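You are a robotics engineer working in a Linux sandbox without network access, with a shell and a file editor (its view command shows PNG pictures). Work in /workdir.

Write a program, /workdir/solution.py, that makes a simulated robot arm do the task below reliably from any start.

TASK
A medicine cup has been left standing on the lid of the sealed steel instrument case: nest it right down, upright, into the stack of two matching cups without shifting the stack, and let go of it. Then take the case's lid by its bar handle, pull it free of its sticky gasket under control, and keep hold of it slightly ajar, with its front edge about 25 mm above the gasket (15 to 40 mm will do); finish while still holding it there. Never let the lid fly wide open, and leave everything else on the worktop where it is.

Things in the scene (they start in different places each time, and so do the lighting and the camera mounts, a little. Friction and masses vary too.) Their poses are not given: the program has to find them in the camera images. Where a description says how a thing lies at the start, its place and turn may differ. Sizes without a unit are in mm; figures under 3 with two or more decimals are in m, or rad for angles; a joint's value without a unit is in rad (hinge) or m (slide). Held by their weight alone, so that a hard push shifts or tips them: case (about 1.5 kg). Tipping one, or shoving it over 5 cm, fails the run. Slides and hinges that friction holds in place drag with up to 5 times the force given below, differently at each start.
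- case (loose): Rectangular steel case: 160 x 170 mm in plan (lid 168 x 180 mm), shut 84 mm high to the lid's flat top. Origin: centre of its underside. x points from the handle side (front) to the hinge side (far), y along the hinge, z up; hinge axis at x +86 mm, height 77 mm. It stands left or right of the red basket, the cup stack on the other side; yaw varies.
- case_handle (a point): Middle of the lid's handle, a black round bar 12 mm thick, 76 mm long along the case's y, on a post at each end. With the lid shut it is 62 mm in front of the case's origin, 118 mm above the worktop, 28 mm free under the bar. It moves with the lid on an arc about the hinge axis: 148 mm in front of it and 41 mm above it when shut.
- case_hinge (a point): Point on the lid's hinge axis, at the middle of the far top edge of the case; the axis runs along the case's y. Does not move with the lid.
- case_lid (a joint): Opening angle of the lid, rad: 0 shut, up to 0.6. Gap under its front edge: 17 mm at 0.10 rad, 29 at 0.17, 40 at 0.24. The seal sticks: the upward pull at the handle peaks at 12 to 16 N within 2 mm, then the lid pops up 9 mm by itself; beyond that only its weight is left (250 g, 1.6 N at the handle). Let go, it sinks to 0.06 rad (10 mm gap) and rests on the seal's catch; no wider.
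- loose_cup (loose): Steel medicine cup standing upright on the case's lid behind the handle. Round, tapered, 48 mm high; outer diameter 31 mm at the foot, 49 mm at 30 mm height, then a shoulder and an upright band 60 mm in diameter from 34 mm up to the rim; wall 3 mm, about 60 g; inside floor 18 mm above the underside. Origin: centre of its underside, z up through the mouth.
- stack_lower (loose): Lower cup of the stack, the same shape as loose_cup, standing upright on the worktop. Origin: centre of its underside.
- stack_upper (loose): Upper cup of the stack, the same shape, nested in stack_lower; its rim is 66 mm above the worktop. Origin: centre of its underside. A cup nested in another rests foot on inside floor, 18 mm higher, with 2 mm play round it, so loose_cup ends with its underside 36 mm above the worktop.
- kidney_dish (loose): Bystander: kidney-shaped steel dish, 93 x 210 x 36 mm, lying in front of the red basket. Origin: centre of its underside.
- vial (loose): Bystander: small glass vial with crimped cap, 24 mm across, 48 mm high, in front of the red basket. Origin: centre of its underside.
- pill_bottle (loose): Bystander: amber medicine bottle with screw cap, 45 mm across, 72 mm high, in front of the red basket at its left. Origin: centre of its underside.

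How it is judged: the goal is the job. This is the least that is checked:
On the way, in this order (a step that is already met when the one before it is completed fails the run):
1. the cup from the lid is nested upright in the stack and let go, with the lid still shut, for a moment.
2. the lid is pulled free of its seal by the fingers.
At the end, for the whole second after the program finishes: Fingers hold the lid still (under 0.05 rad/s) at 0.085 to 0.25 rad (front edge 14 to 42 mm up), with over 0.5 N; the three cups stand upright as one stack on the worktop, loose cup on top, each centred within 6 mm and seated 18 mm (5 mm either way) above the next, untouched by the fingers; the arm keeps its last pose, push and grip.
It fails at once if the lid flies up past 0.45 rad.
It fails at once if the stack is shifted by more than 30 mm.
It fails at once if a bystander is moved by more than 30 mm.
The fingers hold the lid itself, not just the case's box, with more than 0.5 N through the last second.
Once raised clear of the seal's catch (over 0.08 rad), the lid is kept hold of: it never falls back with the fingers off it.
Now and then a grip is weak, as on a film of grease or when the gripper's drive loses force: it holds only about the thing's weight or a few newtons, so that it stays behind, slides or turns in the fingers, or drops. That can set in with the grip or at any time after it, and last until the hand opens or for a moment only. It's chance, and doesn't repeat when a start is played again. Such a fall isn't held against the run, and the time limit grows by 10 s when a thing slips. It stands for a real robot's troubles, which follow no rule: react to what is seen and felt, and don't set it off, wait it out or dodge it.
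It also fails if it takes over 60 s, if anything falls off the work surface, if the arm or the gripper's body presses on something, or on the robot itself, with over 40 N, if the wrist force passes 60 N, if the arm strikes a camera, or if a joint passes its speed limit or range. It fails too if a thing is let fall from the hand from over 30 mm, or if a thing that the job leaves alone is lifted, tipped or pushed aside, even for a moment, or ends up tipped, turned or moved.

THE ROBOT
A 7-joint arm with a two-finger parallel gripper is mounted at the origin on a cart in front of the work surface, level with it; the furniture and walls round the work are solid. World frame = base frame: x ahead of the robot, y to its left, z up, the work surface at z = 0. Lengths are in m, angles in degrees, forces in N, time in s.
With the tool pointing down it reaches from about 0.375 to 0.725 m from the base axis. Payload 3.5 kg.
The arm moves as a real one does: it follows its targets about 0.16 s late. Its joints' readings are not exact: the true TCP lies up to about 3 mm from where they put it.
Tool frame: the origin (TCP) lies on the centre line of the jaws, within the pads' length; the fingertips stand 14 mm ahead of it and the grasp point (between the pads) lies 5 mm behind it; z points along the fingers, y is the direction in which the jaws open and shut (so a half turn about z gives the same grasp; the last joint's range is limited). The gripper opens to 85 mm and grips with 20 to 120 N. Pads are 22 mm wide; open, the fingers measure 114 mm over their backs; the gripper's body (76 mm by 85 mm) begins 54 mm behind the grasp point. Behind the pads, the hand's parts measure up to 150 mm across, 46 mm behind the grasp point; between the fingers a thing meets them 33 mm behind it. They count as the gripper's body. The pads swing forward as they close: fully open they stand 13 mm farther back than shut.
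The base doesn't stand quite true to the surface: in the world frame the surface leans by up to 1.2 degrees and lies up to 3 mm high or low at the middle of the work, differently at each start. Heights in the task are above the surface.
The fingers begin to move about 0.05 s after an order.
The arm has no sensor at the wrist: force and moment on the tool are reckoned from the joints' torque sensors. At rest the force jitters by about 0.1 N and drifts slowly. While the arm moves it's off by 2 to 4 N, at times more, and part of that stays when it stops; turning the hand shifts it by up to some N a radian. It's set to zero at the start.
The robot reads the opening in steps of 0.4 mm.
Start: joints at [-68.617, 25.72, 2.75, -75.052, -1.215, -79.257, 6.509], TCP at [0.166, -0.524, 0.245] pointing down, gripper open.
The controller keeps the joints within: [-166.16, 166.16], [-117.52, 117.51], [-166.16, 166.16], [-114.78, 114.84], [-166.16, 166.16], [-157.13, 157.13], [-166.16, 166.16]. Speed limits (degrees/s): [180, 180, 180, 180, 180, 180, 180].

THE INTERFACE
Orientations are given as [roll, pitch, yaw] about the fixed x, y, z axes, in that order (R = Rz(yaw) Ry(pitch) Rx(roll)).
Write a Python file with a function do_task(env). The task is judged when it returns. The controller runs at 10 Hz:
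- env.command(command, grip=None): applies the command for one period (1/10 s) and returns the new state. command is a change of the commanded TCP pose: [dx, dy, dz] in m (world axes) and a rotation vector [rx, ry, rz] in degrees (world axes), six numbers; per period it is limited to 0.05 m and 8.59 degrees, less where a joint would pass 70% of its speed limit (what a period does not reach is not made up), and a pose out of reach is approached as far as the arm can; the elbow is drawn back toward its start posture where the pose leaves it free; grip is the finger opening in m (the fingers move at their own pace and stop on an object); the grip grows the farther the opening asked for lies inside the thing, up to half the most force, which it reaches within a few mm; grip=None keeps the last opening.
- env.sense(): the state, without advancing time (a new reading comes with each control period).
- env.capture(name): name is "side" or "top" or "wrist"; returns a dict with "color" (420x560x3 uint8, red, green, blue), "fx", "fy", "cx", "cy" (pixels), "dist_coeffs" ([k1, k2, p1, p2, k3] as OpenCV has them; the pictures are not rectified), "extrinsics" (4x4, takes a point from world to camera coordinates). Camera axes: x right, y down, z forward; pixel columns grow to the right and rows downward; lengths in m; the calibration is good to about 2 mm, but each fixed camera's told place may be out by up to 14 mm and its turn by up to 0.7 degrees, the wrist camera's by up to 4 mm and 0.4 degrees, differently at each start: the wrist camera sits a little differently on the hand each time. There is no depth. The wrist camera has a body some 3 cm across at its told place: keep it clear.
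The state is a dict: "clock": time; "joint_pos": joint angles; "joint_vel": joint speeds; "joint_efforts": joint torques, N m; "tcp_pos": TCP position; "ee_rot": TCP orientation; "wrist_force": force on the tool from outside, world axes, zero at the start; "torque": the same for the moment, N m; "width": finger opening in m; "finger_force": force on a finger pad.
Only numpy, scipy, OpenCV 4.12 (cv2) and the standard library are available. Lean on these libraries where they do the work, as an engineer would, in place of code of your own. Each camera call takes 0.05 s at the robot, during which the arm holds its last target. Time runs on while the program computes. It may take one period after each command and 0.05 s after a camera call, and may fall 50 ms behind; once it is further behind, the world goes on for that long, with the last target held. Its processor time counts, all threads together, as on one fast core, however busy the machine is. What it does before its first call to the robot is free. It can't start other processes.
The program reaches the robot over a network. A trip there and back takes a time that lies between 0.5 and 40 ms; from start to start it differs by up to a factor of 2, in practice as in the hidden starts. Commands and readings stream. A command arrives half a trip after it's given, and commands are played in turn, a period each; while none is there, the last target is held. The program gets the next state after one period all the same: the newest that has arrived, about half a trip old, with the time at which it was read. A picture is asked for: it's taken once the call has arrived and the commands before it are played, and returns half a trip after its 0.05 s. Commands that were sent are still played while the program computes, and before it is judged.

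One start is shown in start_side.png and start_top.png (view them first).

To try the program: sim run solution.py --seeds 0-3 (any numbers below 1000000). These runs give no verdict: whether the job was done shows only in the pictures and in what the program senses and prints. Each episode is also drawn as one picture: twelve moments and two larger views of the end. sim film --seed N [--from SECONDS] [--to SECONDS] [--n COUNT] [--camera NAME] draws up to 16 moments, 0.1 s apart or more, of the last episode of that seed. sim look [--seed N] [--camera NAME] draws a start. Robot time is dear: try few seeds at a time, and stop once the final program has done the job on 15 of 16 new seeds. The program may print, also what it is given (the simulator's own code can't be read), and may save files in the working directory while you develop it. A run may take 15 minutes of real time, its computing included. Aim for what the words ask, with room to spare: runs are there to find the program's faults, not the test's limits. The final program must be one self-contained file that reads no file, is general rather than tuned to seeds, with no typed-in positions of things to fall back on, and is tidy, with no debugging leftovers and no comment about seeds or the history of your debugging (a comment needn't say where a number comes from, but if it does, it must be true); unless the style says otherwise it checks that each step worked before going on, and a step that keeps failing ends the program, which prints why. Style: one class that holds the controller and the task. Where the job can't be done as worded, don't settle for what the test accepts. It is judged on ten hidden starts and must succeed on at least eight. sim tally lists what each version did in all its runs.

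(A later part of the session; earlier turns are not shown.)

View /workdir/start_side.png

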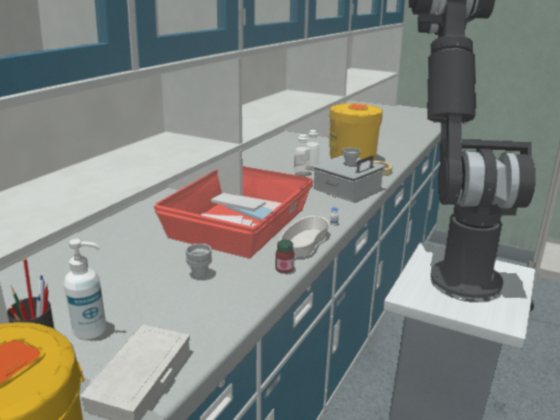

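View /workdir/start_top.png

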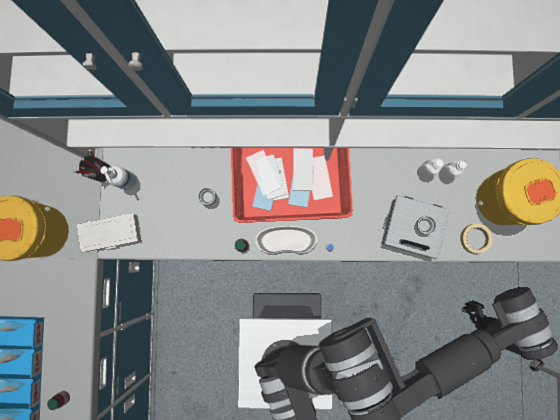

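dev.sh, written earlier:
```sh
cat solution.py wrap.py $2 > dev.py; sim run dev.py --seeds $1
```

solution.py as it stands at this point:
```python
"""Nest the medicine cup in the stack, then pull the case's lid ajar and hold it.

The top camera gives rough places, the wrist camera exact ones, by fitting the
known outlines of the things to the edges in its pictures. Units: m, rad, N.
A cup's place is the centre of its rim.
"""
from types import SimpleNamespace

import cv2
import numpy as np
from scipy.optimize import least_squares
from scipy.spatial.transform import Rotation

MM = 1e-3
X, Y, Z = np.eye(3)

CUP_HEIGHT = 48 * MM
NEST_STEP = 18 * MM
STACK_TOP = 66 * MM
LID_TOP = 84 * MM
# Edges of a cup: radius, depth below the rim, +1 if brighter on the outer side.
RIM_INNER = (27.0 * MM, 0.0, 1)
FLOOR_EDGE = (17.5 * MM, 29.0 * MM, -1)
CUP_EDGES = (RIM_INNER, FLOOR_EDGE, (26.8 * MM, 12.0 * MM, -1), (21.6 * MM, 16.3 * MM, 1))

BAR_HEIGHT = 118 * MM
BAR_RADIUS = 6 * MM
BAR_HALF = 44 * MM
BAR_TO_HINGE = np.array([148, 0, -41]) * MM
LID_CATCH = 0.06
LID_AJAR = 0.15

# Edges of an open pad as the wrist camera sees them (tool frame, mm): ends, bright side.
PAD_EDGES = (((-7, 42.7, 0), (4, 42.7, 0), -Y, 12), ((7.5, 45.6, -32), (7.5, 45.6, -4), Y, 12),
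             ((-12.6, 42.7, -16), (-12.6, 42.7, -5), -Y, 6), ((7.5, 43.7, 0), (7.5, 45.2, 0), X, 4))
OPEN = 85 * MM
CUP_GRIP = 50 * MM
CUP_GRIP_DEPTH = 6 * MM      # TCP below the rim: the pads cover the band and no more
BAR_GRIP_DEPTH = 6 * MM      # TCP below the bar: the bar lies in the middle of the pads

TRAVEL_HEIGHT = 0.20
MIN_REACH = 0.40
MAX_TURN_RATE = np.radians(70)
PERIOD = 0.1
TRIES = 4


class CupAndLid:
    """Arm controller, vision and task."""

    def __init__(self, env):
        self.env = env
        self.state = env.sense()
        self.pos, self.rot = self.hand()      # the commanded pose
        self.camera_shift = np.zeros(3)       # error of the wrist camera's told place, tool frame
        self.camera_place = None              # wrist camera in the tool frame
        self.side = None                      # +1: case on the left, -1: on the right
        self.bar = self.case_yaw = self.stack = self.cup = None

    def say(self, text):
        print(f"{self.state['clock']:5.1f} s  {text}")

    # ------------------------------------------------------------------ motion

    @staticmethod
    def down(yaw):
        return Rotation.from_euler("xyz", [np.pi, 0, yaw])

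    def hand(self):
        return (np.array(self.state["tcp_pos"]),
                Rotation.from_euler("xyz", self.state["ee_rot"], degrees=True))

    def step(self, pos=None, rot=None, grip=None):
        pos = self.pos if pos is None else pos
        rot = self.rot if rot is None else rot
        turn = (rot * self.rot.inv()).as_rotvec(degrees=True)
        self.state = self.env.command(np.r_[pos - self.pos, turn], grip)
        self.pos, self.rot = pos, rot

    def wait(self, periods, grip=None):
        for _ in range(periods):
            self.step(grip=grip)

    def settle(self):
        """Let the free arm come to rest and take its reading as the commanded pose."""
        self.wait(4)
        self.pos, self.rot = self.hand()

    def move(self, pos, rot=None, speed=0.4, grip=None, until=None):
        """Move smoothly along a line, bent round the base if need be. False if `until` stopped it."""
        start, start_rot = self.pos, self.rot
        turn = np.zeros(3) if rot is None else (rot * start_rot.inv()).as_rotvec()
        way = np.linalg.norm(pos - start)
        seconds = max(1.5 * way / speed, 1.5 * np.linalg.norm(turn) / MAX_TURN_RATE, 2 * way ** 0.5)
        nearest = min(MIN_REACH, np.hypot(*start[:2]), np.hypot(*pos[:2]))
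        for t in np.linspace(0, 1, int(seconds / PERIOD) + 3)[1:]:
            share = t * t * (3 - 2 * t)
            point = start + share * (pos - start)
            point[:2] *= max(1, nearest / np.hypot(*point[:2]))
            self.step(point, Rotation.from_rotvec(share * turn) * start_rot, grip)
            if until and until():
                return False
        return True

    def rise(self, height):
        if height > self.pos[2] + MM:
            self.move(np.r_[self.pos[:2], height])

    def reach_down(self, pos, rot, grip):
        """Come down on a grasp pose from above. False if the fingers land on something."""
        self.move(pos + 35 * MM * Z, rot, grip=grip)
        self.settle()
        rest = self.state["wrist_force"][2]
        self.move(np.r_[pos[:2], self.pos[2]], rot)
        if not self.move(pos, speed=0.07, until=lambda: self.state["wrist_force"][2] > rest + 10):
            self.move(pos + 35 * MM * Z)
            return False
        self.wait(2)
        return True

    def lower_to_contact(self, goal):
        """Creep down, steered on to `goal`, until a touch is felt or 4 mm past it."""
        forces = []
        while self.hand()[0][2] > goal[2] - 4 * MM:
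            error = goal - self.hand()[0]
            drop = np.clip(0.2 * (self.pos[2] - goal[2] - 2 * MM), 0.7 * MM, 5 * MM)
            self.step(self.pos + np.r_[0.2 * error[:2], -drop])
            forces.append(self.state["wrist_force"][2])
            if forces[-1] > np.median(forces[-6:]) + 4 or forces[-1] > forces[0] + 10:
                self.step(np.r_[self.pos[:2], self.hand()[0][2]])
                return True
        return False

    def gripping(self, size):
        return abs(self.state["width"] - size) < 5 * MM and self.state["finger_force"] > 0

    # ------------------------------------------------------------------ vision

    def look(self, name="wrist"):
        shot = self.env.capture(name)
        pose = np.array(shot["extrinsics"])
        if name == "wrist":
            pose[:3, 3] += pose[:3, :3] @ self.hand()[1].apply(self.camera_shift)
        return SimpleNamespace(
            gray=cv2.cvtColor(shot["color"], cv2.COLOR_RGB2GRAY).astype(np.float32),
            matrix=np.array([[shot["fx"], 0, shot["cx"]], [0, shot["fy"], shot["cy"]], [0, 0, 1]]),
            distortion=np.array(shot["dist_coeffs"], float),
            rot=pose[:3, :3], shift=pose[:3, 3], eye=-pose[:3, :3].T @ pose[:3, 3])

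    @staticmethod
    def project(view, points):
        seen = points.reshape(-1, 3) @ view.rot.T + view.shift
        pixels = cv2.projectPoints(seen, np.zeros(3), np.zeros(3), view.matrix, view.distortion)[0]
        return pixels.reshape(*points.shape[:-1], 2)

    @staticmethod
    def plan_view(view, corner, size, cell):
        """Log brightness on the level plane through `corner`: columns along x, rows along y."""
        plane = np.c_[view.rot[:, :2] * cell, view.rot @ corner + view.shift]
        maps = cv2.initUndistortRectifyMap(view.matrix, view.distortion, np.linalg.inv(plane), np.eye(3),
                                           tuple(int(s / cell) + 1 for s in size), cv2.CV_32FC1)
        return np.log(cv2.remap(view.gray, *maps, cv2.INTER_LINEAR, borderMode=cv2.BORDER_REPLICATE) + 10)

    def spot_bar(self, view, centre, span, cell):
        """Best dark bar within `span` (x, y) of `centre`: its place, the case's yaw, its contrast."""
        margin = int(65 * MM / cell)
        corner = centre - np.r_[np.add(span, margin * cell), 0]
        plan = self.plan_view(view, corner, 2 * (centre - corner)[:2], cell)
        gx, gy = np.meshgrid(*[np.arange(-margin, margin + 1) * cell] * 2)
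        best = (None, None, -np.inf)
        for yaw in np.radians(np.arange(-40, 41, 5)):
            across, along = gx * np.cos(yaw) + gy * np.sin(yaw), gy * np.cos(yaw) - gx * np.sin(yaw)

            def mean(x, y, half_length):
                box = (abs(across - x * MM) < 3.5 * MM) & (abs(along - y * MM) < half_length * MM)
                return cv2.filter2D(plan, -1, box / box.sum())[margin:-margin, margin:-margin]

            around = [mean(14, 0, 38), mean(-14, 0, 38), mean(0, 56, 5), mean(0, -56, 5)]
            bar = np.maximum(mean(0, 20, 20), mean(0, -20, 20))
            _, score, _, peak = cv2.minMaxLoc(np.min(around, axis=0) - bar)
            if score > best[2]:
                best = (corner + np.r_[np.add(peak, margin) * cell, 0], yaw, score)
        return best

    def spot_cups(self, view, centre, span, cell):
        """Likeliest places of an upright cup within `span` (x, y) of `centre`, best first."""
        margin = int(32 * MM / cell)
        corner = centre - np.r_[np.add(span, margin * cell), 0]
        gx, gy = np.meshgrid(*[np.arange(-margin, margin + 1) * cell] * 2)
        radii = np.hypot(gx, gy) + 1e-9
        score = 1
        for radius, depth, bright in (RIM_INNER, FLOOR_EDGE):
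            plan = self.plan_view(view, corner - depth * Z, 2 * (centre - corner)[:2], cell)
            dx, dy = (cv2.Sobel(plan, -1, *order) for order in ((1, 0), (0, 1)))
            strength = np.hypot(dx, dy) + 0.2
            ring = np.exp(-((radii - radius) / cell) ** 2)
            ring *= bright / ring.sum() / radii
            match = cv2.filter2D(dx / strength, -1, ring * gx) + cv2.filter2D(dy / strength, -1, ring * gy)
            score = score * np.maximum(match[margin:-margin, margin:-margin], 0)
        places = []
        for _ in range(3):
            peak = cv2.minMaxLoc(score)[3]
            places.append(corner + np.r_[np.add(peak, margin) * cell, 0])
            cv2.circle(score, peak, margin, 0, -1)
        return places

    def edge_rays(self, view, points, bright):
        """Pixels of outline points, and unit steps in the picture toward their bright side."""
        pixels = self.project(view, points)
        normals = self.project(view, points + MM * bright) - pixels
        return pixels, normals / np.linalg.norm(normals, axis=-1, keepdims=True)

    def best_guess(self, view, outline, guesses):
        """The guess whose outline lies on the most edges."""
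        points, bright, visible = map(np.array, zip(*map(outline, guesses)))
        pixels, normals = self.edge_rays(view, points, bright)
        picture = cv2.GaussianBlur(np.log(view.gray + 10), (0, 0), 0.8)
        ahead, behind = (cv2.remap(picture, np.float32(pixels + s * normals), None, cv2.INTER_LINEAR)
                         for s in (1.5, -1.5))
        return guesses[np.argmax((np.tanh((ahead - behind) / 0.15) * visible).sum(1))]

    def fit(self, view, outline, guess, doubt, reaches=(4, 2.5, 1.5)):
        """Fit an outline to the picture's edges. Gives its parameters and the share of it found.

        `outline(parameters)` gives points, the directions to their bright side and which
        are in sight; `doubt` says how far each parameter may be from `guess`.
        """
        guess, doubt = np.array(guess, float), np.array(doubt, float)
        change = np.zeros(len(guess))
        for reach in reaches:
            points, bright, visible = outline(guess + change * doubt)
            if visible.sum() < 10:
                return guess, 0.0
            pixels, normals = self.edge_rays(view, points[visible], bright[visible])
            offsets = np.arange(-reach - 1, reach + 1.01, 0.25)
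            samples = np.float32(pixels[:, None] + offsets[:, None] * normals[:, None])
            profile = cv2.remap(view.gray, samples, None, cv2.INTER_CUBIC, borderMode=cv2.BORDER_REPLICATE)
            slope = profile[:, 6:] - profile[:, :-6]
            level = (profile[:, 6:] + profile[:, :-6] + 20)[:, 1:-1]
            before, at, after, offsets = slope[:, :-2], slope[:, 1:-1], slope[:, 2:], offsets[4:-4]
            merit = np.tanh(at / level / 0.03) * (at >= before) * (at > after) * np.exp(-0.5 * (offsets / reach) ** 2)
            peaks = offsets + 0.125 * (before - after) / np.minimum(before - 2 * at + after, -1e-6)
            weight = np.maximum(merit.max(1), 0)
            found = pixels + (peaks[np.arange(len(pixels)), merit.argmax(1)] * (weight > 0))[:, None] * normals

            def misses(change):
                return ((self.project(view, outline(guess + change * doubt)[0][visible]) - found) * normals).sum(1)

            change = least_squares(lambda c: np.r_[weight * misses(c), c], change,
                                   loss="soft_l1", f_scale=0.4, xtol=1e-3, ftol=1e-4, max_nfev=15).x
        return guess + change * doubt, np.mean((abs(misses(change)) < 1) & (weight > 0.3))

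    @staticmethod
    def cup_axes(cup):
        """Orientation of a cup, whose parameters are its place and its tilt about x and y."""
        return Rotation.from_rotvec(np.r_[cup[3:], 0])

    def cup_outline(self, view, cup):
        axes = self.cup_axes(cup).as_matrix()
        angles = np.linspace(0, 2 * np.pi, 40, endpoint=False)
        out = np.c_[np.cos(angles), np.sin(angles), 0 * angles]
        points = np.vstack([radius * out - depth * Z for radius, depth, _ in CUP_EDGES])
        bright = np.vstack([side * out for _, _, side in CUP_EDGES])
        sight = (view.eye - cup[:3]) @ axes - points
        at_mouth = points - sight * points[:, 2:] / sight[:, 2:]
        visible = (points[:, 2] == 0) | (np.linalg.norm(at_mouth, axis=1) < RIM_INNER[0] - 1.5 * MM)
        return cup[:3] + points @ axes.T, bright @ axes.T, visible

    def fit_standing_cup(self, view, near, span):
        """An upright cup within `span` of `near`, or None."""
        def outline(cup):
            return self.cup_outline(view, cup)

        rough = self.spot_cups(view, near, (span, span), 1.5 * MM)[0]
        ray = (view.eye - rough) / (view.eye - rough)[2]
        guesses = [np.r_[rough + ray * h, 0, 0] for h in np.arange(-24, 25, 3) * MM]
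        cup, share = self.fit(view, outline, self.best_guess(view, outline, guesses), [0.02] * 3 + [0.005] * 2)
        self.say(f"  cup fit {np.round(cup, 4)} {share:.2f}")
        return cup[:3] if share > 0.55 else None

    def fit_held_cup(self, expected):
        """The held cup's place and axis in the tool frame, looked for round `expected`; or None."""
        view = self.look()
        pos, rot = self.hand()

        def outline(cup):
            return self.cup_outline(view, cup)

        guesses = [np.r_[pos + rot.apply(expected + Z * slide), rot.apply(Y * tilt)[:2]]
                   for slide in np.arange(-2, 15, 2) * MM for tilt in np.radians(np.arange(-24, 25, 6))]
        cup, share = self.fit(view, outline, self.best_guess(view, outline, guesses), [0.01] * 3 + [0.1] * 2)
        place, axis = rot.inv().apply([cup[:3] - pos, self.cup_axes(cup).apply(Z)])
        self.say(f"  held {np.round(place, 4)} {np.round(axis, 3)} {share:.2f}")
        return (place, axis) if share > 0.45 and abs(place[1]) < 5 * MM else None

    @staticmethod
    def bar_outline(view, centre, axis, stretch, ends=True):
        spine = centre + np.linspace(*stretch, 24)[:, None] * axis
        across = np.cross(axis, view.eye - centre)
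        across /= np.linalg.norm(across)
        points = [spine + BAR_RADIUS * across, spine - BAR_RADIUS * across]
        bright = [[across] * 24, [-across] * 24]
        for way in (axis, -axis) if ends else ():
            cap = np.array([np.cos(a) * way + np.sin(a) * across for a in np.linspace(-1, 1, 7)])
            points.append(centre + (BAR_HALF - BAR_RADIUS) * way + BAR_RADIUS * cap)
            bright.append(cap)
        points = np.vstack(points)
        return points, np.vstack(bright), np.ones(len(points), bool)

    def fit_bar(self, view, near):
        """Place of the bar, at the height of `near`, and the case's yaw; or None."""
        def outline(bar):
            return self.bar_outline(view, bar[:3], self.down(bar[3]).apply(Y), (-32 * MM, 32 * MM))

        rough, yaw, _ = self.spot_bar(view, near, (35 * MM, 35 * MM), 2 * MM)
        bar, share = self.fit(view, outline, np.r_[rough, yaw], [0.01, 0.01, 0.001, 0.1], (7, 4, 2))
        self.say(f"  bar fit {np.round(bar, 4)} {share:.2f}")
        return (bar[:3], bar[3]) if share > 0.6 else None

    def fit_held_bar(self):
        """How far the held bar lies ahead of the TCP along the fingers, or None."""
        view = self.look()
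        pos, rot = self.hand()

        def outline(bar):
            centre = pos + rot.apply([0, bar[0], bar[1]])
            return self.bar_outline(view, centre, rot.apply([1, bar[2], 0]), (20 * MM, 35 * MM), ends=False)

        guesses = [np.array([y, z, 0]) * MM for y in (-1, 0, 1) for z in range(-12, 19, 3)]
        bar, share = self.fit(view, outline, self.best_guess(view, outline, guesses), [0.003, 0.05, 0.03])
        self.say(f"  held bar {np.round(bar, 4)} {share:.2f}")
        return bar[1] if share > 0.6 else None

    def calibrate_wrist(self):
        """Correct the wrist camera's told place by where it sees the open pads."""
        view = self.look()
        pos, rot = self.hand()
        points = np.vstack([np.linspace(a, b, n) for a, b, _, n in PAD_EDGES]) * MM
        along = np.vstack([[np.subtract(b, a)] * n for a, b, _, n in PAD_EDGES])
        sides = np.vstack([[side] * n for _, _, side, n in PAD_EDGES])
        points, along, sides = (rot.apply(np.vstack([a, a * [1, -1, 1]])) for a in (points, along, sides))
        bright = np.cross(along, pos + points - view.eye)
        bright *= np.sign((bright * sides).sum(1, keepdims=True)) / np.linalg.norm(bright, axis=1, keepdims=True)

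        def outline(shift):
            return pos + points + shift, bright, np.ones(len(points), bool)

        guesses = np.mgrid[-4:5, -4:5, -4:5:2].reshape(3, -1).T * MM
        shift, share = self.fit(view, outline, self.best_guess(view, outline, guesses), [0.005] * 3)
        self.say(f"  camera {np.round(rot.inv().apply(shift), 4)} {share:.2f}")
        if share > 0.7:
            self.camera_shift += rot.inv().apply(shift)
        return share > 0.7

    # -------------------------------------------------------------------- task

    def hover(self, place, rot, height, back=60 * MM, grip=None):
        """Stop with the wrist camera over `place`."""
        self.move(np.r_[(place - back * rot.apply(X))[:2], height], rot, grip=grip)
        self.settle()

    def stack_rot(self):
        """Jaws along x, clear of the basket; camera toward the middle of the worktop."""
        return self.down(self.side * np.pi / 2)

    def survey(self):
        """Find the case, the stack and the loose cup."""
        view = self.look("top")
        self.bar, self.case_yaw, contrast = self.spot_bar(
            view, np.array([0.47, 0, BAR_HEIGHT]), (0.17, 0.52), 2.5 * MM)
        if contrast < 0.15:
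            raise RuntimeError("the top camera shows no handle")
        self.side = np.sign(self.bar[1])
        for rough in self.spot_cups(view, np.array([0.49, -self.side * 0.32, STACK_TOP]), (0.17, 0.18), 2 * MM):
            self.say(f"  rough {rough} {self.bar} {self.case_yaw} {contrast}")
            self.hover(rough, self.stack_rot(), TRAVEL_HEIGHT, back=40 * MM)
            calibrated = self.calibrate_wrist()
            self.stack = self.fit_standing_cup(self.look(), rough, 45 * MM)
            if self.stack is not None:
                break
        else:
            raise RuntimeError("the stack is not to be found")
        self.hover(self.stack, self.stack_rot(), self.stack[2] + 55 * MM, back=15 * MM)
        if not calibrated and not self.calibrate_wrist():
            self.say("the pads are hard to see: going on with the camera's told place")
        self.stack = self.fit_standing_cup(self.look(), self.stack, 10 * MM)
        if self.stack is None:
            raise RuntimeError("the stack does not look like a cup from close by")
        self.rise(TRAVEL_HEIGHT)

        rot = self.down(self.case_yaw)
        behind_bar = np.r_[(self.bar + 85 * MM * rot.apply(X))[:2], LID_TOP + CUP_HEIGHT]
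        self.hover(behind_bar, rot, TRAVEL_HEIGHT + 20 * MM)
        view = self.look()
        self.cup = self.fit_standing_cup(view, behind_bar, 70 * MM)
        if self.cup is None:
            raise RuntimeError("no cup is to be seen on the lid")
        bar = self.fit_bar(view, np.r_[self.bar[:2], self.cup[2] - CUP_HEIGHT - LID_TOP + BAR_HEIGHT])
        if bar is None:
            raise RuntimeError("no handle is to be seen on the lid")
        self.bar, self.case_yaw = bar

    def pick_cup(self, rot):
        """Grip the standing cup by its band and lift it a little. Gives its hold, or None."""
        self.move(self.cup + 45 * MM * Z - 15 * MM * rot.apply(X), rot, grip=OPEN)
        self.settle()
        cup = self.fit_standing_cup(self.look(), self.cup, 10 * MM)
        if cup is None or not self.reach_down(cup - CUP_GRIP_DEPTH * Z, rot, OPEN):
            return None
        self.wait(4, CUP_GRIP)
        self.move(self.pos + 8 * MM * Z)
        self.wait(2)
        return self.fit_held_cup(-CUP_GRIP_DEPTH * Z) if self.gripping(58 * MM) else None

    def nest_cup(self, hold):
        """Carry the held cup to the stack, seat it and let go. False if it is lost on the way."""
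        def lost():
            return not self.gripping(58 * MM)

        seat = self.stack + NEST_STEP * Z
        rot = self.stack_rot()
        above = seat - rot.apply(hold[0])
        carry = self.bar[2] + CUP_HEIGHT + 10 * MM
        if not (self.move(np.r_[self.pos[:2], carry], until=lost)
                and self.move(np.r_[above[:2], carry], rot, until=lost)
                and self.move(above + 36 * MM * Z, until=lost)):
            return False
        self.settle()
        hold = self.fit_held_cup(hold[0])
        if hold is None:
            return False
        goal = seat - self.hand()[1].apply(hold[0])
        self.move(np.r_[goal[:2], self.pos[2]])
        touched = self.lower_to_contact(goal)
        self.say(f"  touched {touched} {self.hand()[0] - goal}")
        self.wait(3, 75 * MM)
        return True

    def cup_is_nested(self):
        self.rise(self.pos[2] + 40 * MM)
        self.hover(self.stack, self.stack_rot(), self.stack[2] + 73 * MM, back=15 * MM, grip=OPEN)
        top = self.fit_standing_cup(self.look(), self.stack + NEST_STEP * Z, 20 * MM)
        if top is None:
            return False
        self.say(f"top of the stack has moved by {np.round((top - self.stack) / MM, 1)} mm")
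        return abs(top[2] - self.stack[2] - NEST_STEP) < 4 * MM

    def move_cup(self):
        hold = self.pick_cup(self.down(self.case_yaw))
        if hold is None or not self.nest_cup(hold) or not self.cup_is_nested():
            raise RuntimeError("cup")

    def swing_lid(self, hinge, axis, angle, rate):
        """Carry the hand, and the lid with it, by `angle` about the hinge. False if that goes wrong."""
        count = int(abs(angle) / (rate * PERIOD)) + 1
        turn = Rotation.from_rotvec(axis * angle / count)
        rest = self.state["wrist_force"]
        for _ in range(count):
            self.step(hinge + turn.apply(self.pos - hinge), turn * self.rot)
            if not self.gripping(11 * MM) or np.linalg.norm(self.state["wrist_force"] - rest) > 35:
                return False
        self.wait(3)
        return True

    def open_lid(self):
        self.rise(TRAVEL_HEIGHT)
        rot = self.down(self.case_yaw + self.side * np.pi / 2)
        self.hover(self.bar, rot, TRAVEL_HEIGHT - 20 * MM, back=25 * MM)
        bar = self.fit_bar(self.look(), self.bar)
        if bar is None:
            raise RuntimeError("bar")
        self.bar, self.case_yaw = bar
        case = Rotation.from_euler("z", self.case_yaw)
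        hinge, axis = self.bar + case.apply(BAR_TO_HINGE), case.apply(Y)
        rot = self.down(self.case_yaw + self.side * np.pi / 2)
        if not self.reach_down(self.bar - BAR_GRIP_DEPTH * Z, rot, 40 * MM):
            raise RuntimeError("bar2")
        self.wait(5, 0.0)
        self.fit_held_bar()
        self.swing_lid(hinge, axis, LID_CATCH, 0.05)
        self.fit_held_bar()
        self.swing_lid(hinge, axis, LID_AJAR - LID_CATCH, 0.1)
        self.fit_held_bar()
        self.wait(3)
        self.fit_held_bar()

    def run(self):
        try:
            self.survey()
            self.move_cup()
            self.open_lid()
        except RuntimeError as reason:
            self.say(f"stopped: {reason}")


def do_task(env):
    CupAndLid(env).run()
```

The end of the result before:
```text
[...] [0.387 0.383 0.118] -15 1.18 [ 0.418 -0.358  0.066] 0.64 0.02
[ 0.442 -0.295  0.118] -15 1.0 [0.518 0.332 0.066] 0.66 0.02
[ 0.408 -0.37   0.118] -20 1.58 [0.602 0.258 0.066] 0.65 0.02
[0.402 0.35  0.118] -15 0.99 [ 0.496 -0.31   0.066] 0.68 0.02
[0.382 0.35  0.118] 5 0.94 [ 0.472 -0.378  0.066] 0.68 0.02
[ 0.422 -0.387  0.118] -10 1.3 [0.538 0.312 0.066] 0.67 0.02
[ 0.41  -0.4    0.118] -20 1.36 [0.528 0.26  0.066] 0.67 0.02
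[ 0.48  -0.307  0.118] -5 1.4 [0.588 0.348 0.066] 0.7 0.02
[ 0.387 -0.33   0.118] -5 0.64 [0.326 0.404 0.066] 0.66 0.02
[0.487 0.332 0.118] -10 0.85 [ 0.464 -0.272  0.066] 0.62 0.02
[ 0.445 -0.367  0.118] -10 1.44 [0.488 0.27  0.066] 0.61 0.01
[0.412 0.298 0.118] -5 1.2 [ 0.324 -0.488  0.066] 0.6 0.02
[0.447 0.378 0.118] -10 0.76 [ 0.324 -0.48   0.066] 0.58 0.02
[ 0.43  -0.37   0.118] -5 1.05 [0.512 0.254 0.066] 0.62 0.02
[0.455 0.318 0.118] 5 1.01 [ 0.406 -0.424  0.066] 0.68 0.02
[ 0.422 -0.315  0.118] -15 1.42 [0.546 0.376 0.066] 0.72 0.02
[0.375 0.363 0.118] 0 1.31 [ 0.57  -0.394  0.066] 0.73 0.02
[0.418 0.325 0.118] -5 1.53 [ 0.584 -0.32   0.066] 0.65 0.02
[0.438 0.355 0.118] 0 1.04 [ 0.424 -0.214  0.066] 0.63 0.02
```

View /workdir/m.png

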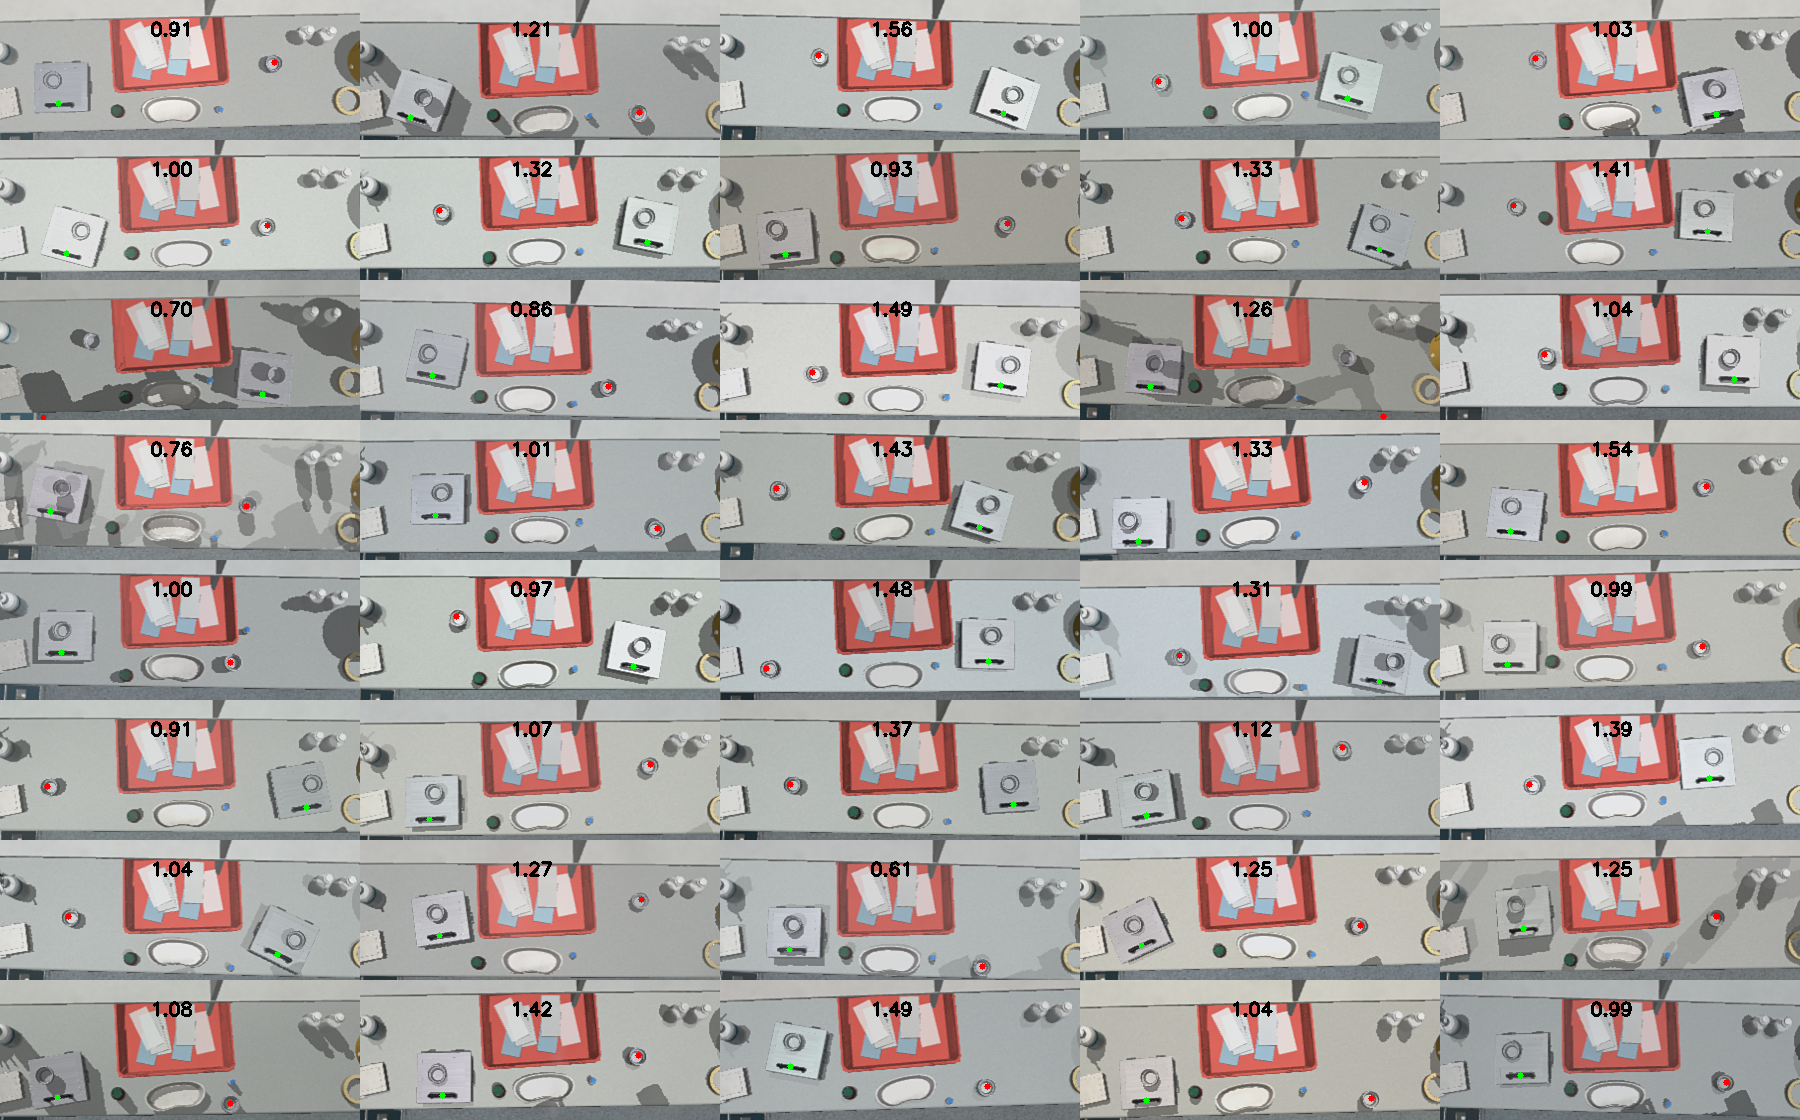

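```bash
cd /workdir; python3 - <<'E'
s=open('solution.py').read()
a=s.index("        for rough in self.spot_cups(view, np.array([0.49"); b=s.index("            if self.stack is not None:")
s=s[:a]+'''        middle = np.array([0.49, -self.side * 0.31, STACK_TOP])
        self.hover(middle, self.stack_rot(), 0.34, back=30 * MM)
        view = self.look()
        calibrated = False
        for rough in self.spot_cups(view, middle, (0.17, 0.17), 2 * MM):
            self.stack = self.fit_standing_cup(view, rough, 5 * MM)
'''+s[b:]
s=s.replace("np.arange(-40, 41, 5)","np.arange(-35, 36, 7)").replace("(0.17, 0.52), 2.5 * MM","(0.17, 0.5), 3 * MM")
open('solution.py','w').write(s)
E
bash dev.sh 20,23,2 || bash dev.sh 20
```

```text
seed 20: ran (32.94 s, 0.17 s of it while the program computed)
  peaks (forces smoothed over 0.04 s; joint_speed as a share of its limit): {'wrist_N': 16.64, 'joint_speed': 0.53}
  printed:
      4.2 s    cup fit [ 5.886e-01  2.565e-01  6.440e-02  5.000e-04 -3.300e-03] 0.91
      5.8 s    camera [ 0.0009  0.0009 -0.0009] 1.00
      5.8 s    cup fit [ 5.899e-01  2.574e-01  6.320e-02 -2.000e-04 -9.900e-03] 0.97
      9.5 s    cup fit [ 0.4508 -0.3563  0.1358 -0.0005 -0.0012] 0.94
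      9.5 s    bar fit [ 0.3871 -0.3194  0.1214 -0.1554] 1.00
     10.6 s    cup fit [ 0.4513 -0.3561  0.1361 -0.0025 -0.0028] 0.92
     13.7 s    held [ 0.0001  0.     -0.0053] [-0.008 -0.005 -1.   ] 0.87
     17.9 s    held [-0.      0.0001 -0.0048] [-0.008 -0.006 -1.   ] 0.97
     20.3 s    touched True [ 0.00024466 -0.00011889  0.00060915]
     22.0 s    cup fit [ 0.5888  0.2574  0.0818 -0.     -0.0075] 0.99
     22.0 s  top of the stack has moved by [-1.1  0.  18.6] mm
     25.5 s    bar fit [ 0.3901 -0.313   0.1213 -0.1518] 0.84
     28.3 s    held bar [-0.0001 -0.0046  0.0037] 1.00
     29.8 s    held bar [-0.     -0.0043  0.0013] 1.00
     31.1 s    held bar [-0.0001 -0.005   0.0024] 1.00
     31.4 s    held bar [-0.0001 -0.0046  0.0026] 1.00
    /workdir/d/run_2187226.pkl
seed 23: ran (33.45 s, 0.18 s of it while the program computed)
  peaks (forces smoothed over 0.04 s; joint_speed as a share of its limit): {'wrist_N': 15.22, 'joint_speed': 0.53}
  printed:
      4.2 s    cup fit [ 0.5323 -0.357   0.0744 -0.0085 -0.0015] 0.96
      5.7 s    camera [-0.0002  0.001  -0.0026] 1.00
      5.7 s    cup fit [ 0.5308 -0.3553  0.0719 -0.0111 -0.0046] 0.98
      9.6 s    cup fit [ 0.4824  0.2976  0.1303 -0.0056  0.0012] 0.96
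      9.6 s    bar fit [ 0.4069  0.3143  0.1161 -0.0685] 1.00
     10.7 s    cup fit [ 0.4827  0.2983  0.1308 -0.0063  0.0006] 0.93
     13.8 s    held [ 0.0005  0.     -0.0053] [-0.006 -0.012 -1.   ] 0.91
     18.0 s    held [ 0.0007 -0.     -0.0052] [-0.008 -0.009 -1.   ] 0.95
     20.5 s    touched True [-3.01069094e-05  2.24588031e-04 -6.26528300e-05]
     22.2 s    cup fit [ 0.5315 -0.3541  0.0894 -0.0138 -0.0041] 0.96
     22.2 s  top of the stack has moved by [ 0.8  1.2 17.5] mm
     25.9 s    bar fit [ 0.4093  0.3073  0.1152 -0.063 ] 0.84
     28.8 s    held bar [-0.0001 -0.0048  0.0005] 1.00
     30.3 s    held bar [-0.0005 -0.0052  0.0174] 1.00
     31.6 s    held bar [-0.0004 -0.0048  0.0149] 1.00
     31.9 s    held bar [-0.0001 -0.0055  0.0064] 1.00
    /workdir/d/run_2187274.pkl
seed 2: ran (33.78 s, 0.22 s of it while the program computed)
  peaks (forces smoothed over 0.04 s; joint_speed as a share of its limit): {'wrist_N': 14.64, 'joint_speed': 0.55}
  printed:
      4.1 s    cup fit [ 5.948e-01 -3.439e-01  5.810e-02 -1.000e-04 -3.000e-04] 0.92
      5.8 s    camera [-0.0024  0.0012  0.0012] 1.00
      5.8 s    cup fit [ 0.5924 -0.3398  0.0599  0.0033 -0.0044] 0.99
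      9.8 s    cup fit [0.4792 0.3148 0.135  0.0017 0.001 ] 0.99
      9.8 s    bar fit [ 0.4003  0.3333  0.1209 -0.1636] 1.00
     10.9 s    cup fit [4.795e-01 3.151e-01 1.353e-01 5.500e-03 1.000e-04] 0.99
     14.0 s    held [ 0.0007  0.0003 -0.0053] [-0.005  0.011 -1.   ] 0.95
     18.3 s    held [ 0.0007  0.0001 -0.0051] [ 0.001  0.012 -1.   ] 0.97
     20.7 s    touched True [ 7.21098669e-05 -9.22936044e-05  6.27001547e-04]
     22.5 s    cup fit [ 0.5921 -0.3402  0.0782  0.0036 -0.0046] 0.99
     22.5 s  top of the stack has moved by [-0.3 -0.5 18.3] mm
     26.3 s    bar fit [ 0.4029  0.3302  0.1219 -0.1708] 0.95
     29.1 s    held bar [ 0.0001 -0.0056 -0.0021] 1.00
     30.7 s    held bar [ 0.0002 -0.0054 -0.0036] 1.00
     31.9 s    held bar [ 0.0002 -0.0052 -0.0034] 1.00
     32.3 s    held bar [ 0.0001 -0.0053 -0.0008] 1.00
    /workdir/d/run_2187279.pkl
seed 2 drawn, picture: /workdir/pics/film_26_2.png
seed 20 drawn, picture: /workdir/pics/film_26_20.png
seed 23 drawn, picture: /workdir/pics/film_26_23.png
3 run
```

View /workdir/pics/film_26_23.png

```bash
cd /workdir; cat > tr.py <<'E'
import pickle,sys,numpy as np
np.set_printoptions(precision=1,suppress=True,linewidth=200)
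log,pics=pickle.load(open(sys.argv[1],'rb')); a,b=map(float,sys.argv[2:4])
for c,g,s in log:
    if a<=s['clock']<=b: print('%.2f'%s['clock'],c[:3]*1000,g,s['tcp_pos']*1000,s['wrist_force'],np.round(s['torque']*10,1),'%.1f %.1f'%(s['width']*1000,s['finger_force']))
E
python3 tr.py d/run_2187274.pkl 28 32; python3 tr.py d/run_2187226.pkl 27.6 31.5;  python3 tr.py d/run_2187226.pkl 18 21
```

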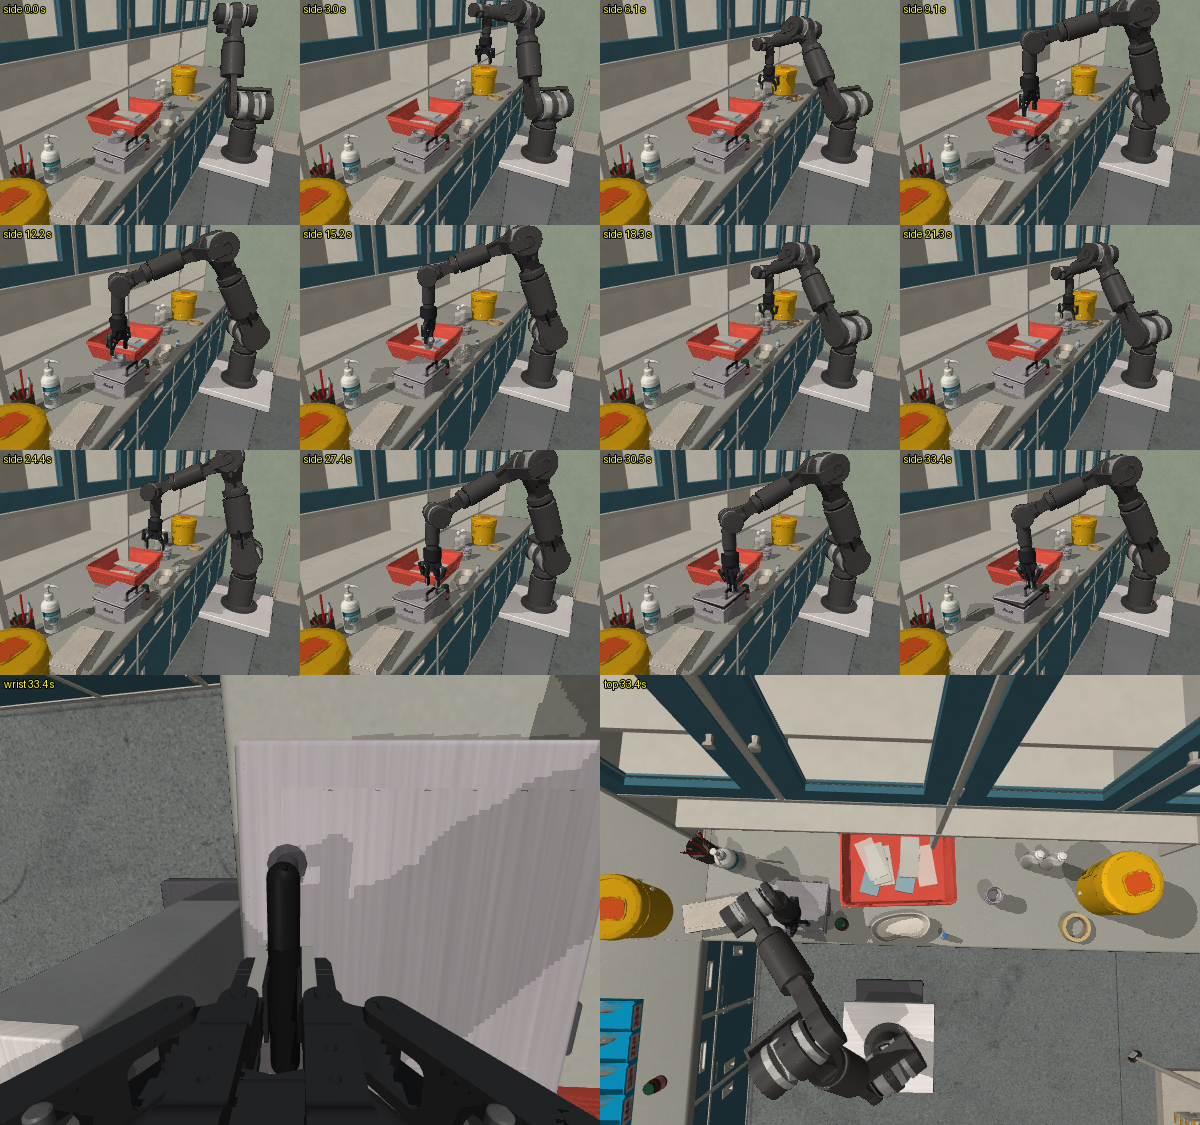

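```text
28.09 [ 0.   0.  -1.2] None [410.  308.3 113.1] [-10.6   0.6  -1.3] [-0.4 -4.4  1.3] 40.0 0.0
28.19 [0. 0. 0.] None [410.  308.3 111. ] [-9.6  0.1 -1.1] [-0.3 -4.   1.7] 40.0 0.0
28.29 [0. 0. 0.] None [410.  308.2 110.2] [-8.4  0.1 -0.4] [-0.1 -2.8  1.8] 40.0 0.0
28.39 [0. 0. 0.] 0.0 [409.9 308.1 109.8] [-8.   0.2 -0.7] [-0.1 -3.3  1.5] 34.1 0.0
28.49 [0. 0. 0.] 0.0 [409.6 307.9 109.5] [-8.4 -0.  -0.6] [-0.1 -3.2  1.9] 19.1 0.0
28.59 [0. 0. 0.] 0.0 [409.1 307.7 109.5] [-9.2  1.1  4.1] [ 0.2 -2.1  0.6] 9.9 58.4
28.69 [0. 0. 0.] 0.0 [409.1 307.7 109.5] [-10.1   0.    3.2] [-0.5 -1.   1.1] 9.9 58.4
28.79 [0. 0. 0.] 0.0 [409.1 307.7 109.5] [-12.3  -0.8   4.1] [-2.2  1.9  1.3] 9.9 58.5
28.94 [ 0.2 -0.   0.7] None [409.2 307.9 109.5] [-13.7  -2.2   4.1] [-4.5  3.9  1.2] 9.9 58.5
29.04 [ 0.2 -0.   0.7] None [409.3 308.  109.6] [-12.3  -1.5  -1.1] [-3.3  1.9  1.1] 9.9 58.3
29.14 [ 0.2 -0.   0.7] None [409.5 308.1 110.2] [-10.4  -1.2  -3.1] [-4.3 -0.6 -0.7] 9.9 58.3
29.24 [ 0.2 -0.   0.7] None [409.7 308.3 110.9] [-10.1  -0.7  -4.5] [-2.6  1.2  0.1] 9.9 58.3
29.34 [ 0.2 -0.   0.7] None [410.  308.3 111.6] [-11.1   0.4  -5.2] [-0.9  2.5  0. ] 9.9 58.3
29.44 [ 0.2 -0.   0.7] None [410.5 308.2 112.6] [-11.6   0.4  -5.6] [-0.7  1.2  0.3] 9.9 58.4
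29.54 [ 0.2 -0.   0.7] None [410.8 308.2 113.8] [-11.5  -1.1  -2.4] [-2.4  1.3  1.1] 9.9 58.8
29.64 [ 0.2 -0.   0.7] None [411.2 308.2 115.1] [-12.8  -2.    1.1] [-3.2  2.7  2.2] 9.9 59.2
29.74 [ 0.2 -0.   0.7] None [411.5 308.2 115.9] [-12.3  -2.    1.9] [-3.6  3.2  1.7] 9.9 59.2
29.84 [ 0.2 -0.   0.7] None [411.7 308.2 116.4] [-12.1  -0.8   0.9] [-3.3  2.7  0.3] 9.9 59.1
29.94 [ 0.2 -0.   0.7] None [411.8 308.2 116.9] [-13.4  -0.2  -0.2] [-2.9  1.5 -0. ] 9.9 59.0
30.04 [ 0.2 -0.   0.7] None [411.9 308.2 117.4] [-13.7  -0.8  -1.9] [-1.9  0.4  1.8] 9.9 58.8
30.14 [0. 0. 0.] None [412.1 308.2 118. ] [-14.1  -0.4  -1.2] [-1.6  1.3  1.4] 9.9 58.8
30.24 [0. 0. 0.] None [412.2 308.2 118.3] [-13.3  -0.9  -1.7] [-2.7  0.4  0.9] 9.9 58.8
30.34 [0. 0. 0.] None [412.2 308.3 118.4] [-13.6  -0.7  -1.7] [-3.   0.4  0.8] 9.9 58.8
30.50 [ 0.4 -0.   1.5] None [412.3 308.3 118.6] [-12.4  -1.1  -1.8] [-3.5 -0.   0.7] 9.9 58.8
30.60 [ 0.5 -0.   1.4] None [412.6 308.2 119.6] [-13.3   0.6  -1.1] [-1.9  1.3 -0.5] 9.9 58.8
30.70 [ 0.5 -0.   1.4] None [413.  308.3 121. ] [-11.6  -0.9  -1.1] [-2.1  1.2  1. ] 9.9 58.8
30.80 [ 0.5 -0.   1.4] None [413.4 308.2 122.3] [-13.3  -1.2   0.2] [-1.1  2.7  2.5] 9.9 58.8
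30.90 [ 0.5 -0.   1.4] None [413.8 308.2 123.7] [-13.5   0.8   0.3] [-1.9  2.4 -0.7] 9.9 58.8
31.00 [ 0.5 -0.   1.4] None [414.3 308.2 125.1] [-12.2   0.1   0.5] [-0.6  3.3  1.4] 9.9 58.8
31.10 [ 0.5 -0.   1.4] None [414.8 308.2 126.6] [-13.5   1.3  -0.2] [-0.7  2.  -0.5] 9.9 58.8
31.20 [ 0.5 -0.   1.4] None [415.3 308.2 128. ] [-12.7   0.8  -0.6] [0.2 1.4 1. ] 9.9 58.8
31.30 [ 0.6 -0.   1.4] None [416.  308.2 129.4] [-13.5   0.9  -2.2] [ 0.6 -1.8  1.6] 9.9 58.8
31.40 [0. 0. 0.] None [416.6 308.1 130.6] [-13.3   1.2  -1.5] [ 1.2 -1.   2. ] 9.9 58.8
31.50 [0. 0. 0.] None [416.9 308.  131.2] [-13.3   1.8  -1.6] [ 1.5 -2.1  1.2] 9.9 58.8
31.60 [0. 0. 0.] None [417.  308.  131.5] [-12.5   1.8  -1.9] [ 2.  -2.9  1.2] 9.9 58.8
31.75 [0. 0. 0.] None [417.  308.  131.5] [-12.1   1.1  -2.1] [ 1.3 -3.9  1.7] 9.9 58.8
31.85 [0. 0. 0.] None [417.  308.  131.5] [-11.8   0.8  -1.9] [ 1.2 -4.   2. ] 9.9 58.8
31.95 [0. 0. 0.] None [417.  308.  131.5] [-11.2   0.4  -1.9] [ 0.7 -4.4  2.1] 9.9 58.8
27.68 [0. 0. 0.] None [ 390.2 -312.8  116.7] [3.1 2.2 0.8] [ 1.8 -0.5 -3.6] 40.0 0.0
27.78 [0. 0. 0.] None [ 390.3 -312.8  115.9] [2.8 3.3 0.3] [ 2.2 -1.  -4.6] 40.0 0.0
27.88 [0. 0. 0.] 0.0 [ 390.3 -312.9  115.6] [2.7 3.4 0.4] [ 2.1 -1.1 -4.7] 34.1 0.0
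27.98 [0. 0. 0.] 0.0 [ 390.2 -312.8  115.3] [2.5 3.2 0.3] [ 2.  -0.9 -4.4] 19.1 0.0
28.08 [0. 0. 0.] 0.0 [ 390.1 -312.8  115.2] [2.8 2.9 7.6] [ 2.7 -0.6 -3.8] 9.9 58.5
28.18 [0. 0. 0.] 0.0 [ 390.1 -312.8  115.2] [3.  3.1 8.5] [ 3. -1. -4.] 9.9 58.6
28.28 [0. 0. 0.] 0.0 [ 390.1 -312.8  115.2] [ 3.7  3.3 10.4] [ 3.2 -1.1 -4.3] 9.9 58.8
28.44 [ 0.2 -0.   0.7] None [ 390.1 -312.8  115.1] [ 4.   3.5 12.5] [ 3.7 -0.9 -4.4] 9.9 59.0
28.54 [ 0.2 -0.   0.7] None [ 390.1 -312.8  115.2] [3.9 3.5 9.1] [ 2.9 -1.  -4.9] 9.9 58.6
28.64 [ 0.2 -0.   0.7] None [ 390.1 -312.6  115.6] [ 4.8  1.6 -2.2] [-1.  -4.5 -4.8] 9.9 58.4
28.74 [ 0.2 -0.   0.7] None [ 390.1 -312.5  116.5] [ 3.6  1.2 -3.1] [-0.3 -2.1 -3.9] 9.9 58.3
28.84 [ 0.2 -0.   0.7] None [ 390.2 -312.4  117.2] [ 3.   2.2 -5.8] [ 0.1 -2.1 -4.8] 9.9 58.3
28.94 [ 0.2 -0.   0.7] None [ 390.4 -312.4  118. ] [ 2.7  2.6 -5.6] [ 1.1 -0.6 -4.5] 9.9 58.3
29.04 [ 0.2 -0.   0.7] None [ 390.6 -312.5  119.1] [ 1.8  2.9 -2.7] [ 2.9  0.7 -3.6] 9.9 58.6
29.14 [ 0.2 -0.   0.7] None [ 391.  -312.5  120.5] [2.4 4.2 0.8] [ 3.6 -0.9 -5. ] 9.9 59.1
29.24 [ 0.2 -0.   0.7] None [ 391.4 -312.5  121.6] [1.7 2.1 1.6] [ 1.8 -0.5 -3.1] 9.9 59.2
29.34 [ 0.2 -0.   0.7] None [ 391.6 -312.6  122.2] [0.5 1.9 1.3] [ 1.8  0.5 -2.1] 9.9 59.1
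29.44 [ 0.2 -0.   0.7] None [ 391.7 -312.6  122.5] [0.1 3.  0.4] [ 2.9  0.9 -2.9] 9.9 59.0
29.54 [ 0.2 -0.   0.7] None [ 391.8 -312.6  123. ] [ 0.3  2.8 -1.1] [ 3.   1.  -2.5] 9.9 58.9
29.64 [0. 0. 0.] None [ 392.  -312.7  123.5] [ 0.1  2.8 -0.8] [ 3.5  2.2 -2. ] 9.9 58.8
29.74 [0. 0. 0.] None [ 392.2 -312.9  123.9] [ 0.8  2.6 -0.6] [ 3.6  2.4 -2.1] 9.9 58.8
29.84 [0. 0. 0.] None [ 392.3 -313.   124. ] [0.5 2.5 0.1] [ 3.9  3.  -2. ] 9.9 58.8
29.99 [ 0.4 -0.1  1.5] None [ 392.4 -313.1  124.3] [ 0.4  3.1 -0.1] [ 4.7  2.8 -2.4] 9.9 58.8
30.09 [ 0.5 -0.1  1.4] None [ 392.7 -313.2  125.3] [-1.8  1.9 -1. ] [3.3 2.7 0.1] 9.9 58.8
30.19 [ 0.5 -0.1  1.4] None [ 393.2 -313.4  126.6] [ 0.5  1.8 -1.1] [ 3.3  1.9 -0.8] 9.9 58.8
30.29 [ 0.5 -0.1  1.4] None [ 393.6 -313.5  127.9] [ 0.1  2.3 -2.2] [ 2.8  0.5 -1.4] 9.9 58.8
30.39 [ 0.5 -0.1  1.4] None [ 394.1 -313.6  129.4] [ 0.2  2.8 -1. ] [ 3.6  1.4 -1.8] 9.9 58.8
30.49 [ 0.5 -0.1  1.4] None [ 394.6 -313.7  130.8] [ 0.4  1.7 -1.9] [ 2.8  0.6 -1. ] 9.9 58.8
30.59 [ 0.5 -0.1  1.4] None [ 395.1 -313.7  132.2] [-0.2  2.6 -2.3] [ 2.8  0.3 -1.4] 9.9 58.8
30.69 [ 0.5 -0.1  1.4] None [ 395.6 -313.7  133.6] [-0.7  1.9 -1.5] [ 3.   1.6 -0.9] 9.9 58.8
30.79 [ 0.6 -0.1  1.4] None [ 396.1 -313.8  135.1] [-2.1  1.5 -1.9] [2.6 1.8 0.7] 9.9 58.8
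30.89 [0. 0. 0.] None [ 396.7 -313.9  136.3] [-0.4  1.3 -0.6] [ 2.6  2.5 -0.3] 9.9 58.8
30.99 [0. 0. 0.] None [ 396.9 -314.   136.9] [-1.3  2.  -2. ] [ 2.4  1.4 -0.4] 9.9 58.8
31.09 [0. 0. 0.] None [ 397.  -314.   137.1] [-1.3  2.4 -2.4] [ 2.5  0.8 -1.3] 9.9 58.8
31.24 [0. 0. 0.] None [ 397.  -314.   137.2] [-1.8  2.  -2.4] [ 2.1  0.4 -0.4] 9.9 58.8
31.34 [0. 0. 0.] None [ 397.  -314.   137.2] [-1.7  2.3 -1.7] [ 2.4  0.9 -0.7] 9.9 58.9
31.44 [0. 0. 0.] None [ 397.  -314.   137.2] [-2.6  1.3 -1.9] [ 1.8  2.5 -0.2] 9.9 58.9
18.08 [ 0.1 -0.1  0. ] None [589.8 257.4 111.4] [1.4 0.6 0.7] [ 0.8  0.3 -1.1] 58.4 64.1
18.18 [ 0.1 -0.1  0. ] None [589.8 257.3 111.1] [1.5 1.1 0.6] [ 1.1  0.5 -1.6] 58.4 64.1
18.28 [ 0.  0. -5.] None [590.  257.2 110.7] [1.4 0.5 0.8] [ 0.7  0.6 -0.8] 58.4 64.1
18.38 [ 0.  0. -5.] None [590.3 257.3 109. ] [0.5 1.2 0.3] [ 0.9  0.1 -1.4] 58.4 64.1
18.48 [-0.1  0.  -4.7] None [590.2 257.3 104.7] [1.7 0.8 1.1] [ 0.8  0.5 -1.2] 58.4 64.1
18.58 [-0.   0.  -3.7] None [590.1 257.3  99.9] [0.8 1.5 2.1] [ 1.7  2.3 -1.8] 58.4 64.1
18.68 [-0.  0. -3.] None [590.  257.3  95.6] [1.3 1.1 3.6] [ 2.   3.6 -1.5] 58.4 64.1
18.78 [ 0.   0.  -2.4] None [590.  257.3  92.2] [1.1 2.3 1.9] [ 2.   1.9 -2.6] 58.4 64.1
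18.88 [ 0.   0.  -1.9] None [590.  257.3  89.4] [ 2.6  2.8 -0.1] [ 1.8 -0.8 -3.8] 58.4 64.1
18.98 [ 0.   0.  -1.5] None [590.  257.3  87.2] [3.5 2.7 0.1] [ 1.7 -0.9 -3.6] 58.4 64.1
19.08 [ 0.   0.  -1.2] None [590.  257.3  85.4] [3.3 2.4 1. ] [ 1.8 -0.  -3.2] 58.4 64.1
19.18 [ 0.  0. -1.] None [590.  257.3  84. ] [3.2 2.1 0.6] [ 1.5 -0.8 -3.2] 58.4 64.1
19.28 [ 0.   0.  -0.8] None [590.  257.4  82.9] [3.4 3.  1. ] [ 2.2 -0.1 -4.2] 58.4 64.1
19.38 [ 0.   0.  -0.7] None [590.  257.4  82. ] [3.1 2.7 0.2] [ 1.9 -0.8 -4. ] 58.4 64.1
19.48 [ 0.   0.  -0.7] None [590.  257.4  81.2] [1.3 2.5 0.4] [ 1.7  0.2 -3. ] 58.4 64.1
19.58 [ 0.   0.  -0.7] None [590.  257.4  80.5] [2.1 3.  0.9] [ 2.2  0.4 -3.9] 58.4 64.1
19.68 [-0.   0.  -0.7] None [590.  257.4  79.8] [2.4 1.7 0.9] [ 1.4  0.  -2.6] 58.4 64.1
19.78 [ 0.   0.  -0.7] None [590.  257.4  79. ] [2.4 2.6 0.1] [ 1.8 -0.5 -3.3] 58.4 64.1
19.88 [ 0.   0.  -0.7] None [590.  257.4  78.3] [1.8 2.3 0.3] [ 1.6 -0.1 -3. ] 58.4 64.1
19.98 [ 0.   0.  -0.7] None [590.  257.4  77.6] [2.1 1.9 0.8] [ 1.4  0.2 -2.7] 58.4 64.1
20.08 [ 0.   0.  -0.7] None [590.1 257.4  77.2] [1.3 2.8 3.8] [ 2.   1.4 -3.1] 58.4 64.3
20.18 [-0.   0.  -0.7] None [590.2 257.3  77.1] [0.8 2.7 7.8] [ 2.3  1.2 -3.2] 58.4 64.7
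20.28 [0.  0.  1.8] None [590.3 257.2  77. ] [0.3 3.1 9.8] [ 2.5  1.5 -3.1] 58.4 64.9
20.38 [0. 0. 0.] 0.075 [590.1 257.4  76.4] [1.1 2.1 0.4] [ 1.6  0.4 -2.6] 64.2 0.0
20.48 [0. 0. 0.] 0.075 [590.  257.5  76.3] [1.2 1.8 1.7] [ 1.5  1.  -2.3] 74.9 0.0
20.58 [0. 0. 0.] 0.075 [590.  257.4  76.3] [1.  1.7 1.8] [ 1.5  1.4 -2. ] 74.9 0.0
20.68 [0.  0.  4.2] None [589.8 257.3  76.2] [0.9 0.9 1.1] [ 0.9  0.8 -1. ] 74.9 0.0
20.78 [0.  0.  9.9] None [588.5 256.7  77.2] [ 1.4  0.8 -1. ] [ 0.5 -0.6 -1.4] 74.9 0.0
20.88 [ 0.   0.  11.8] None [588.3 256.6  84.8] [ 1.1  1.7 -0.5] [ 0.9 -0.8 -2.2] 74.9 0.0
20.98 [0.  0.  9.9] None [589.3 257.   96.1] [1.2 1.2 0.2] [ 0.7 -0.7 -1.6] 74.9 0.0
```

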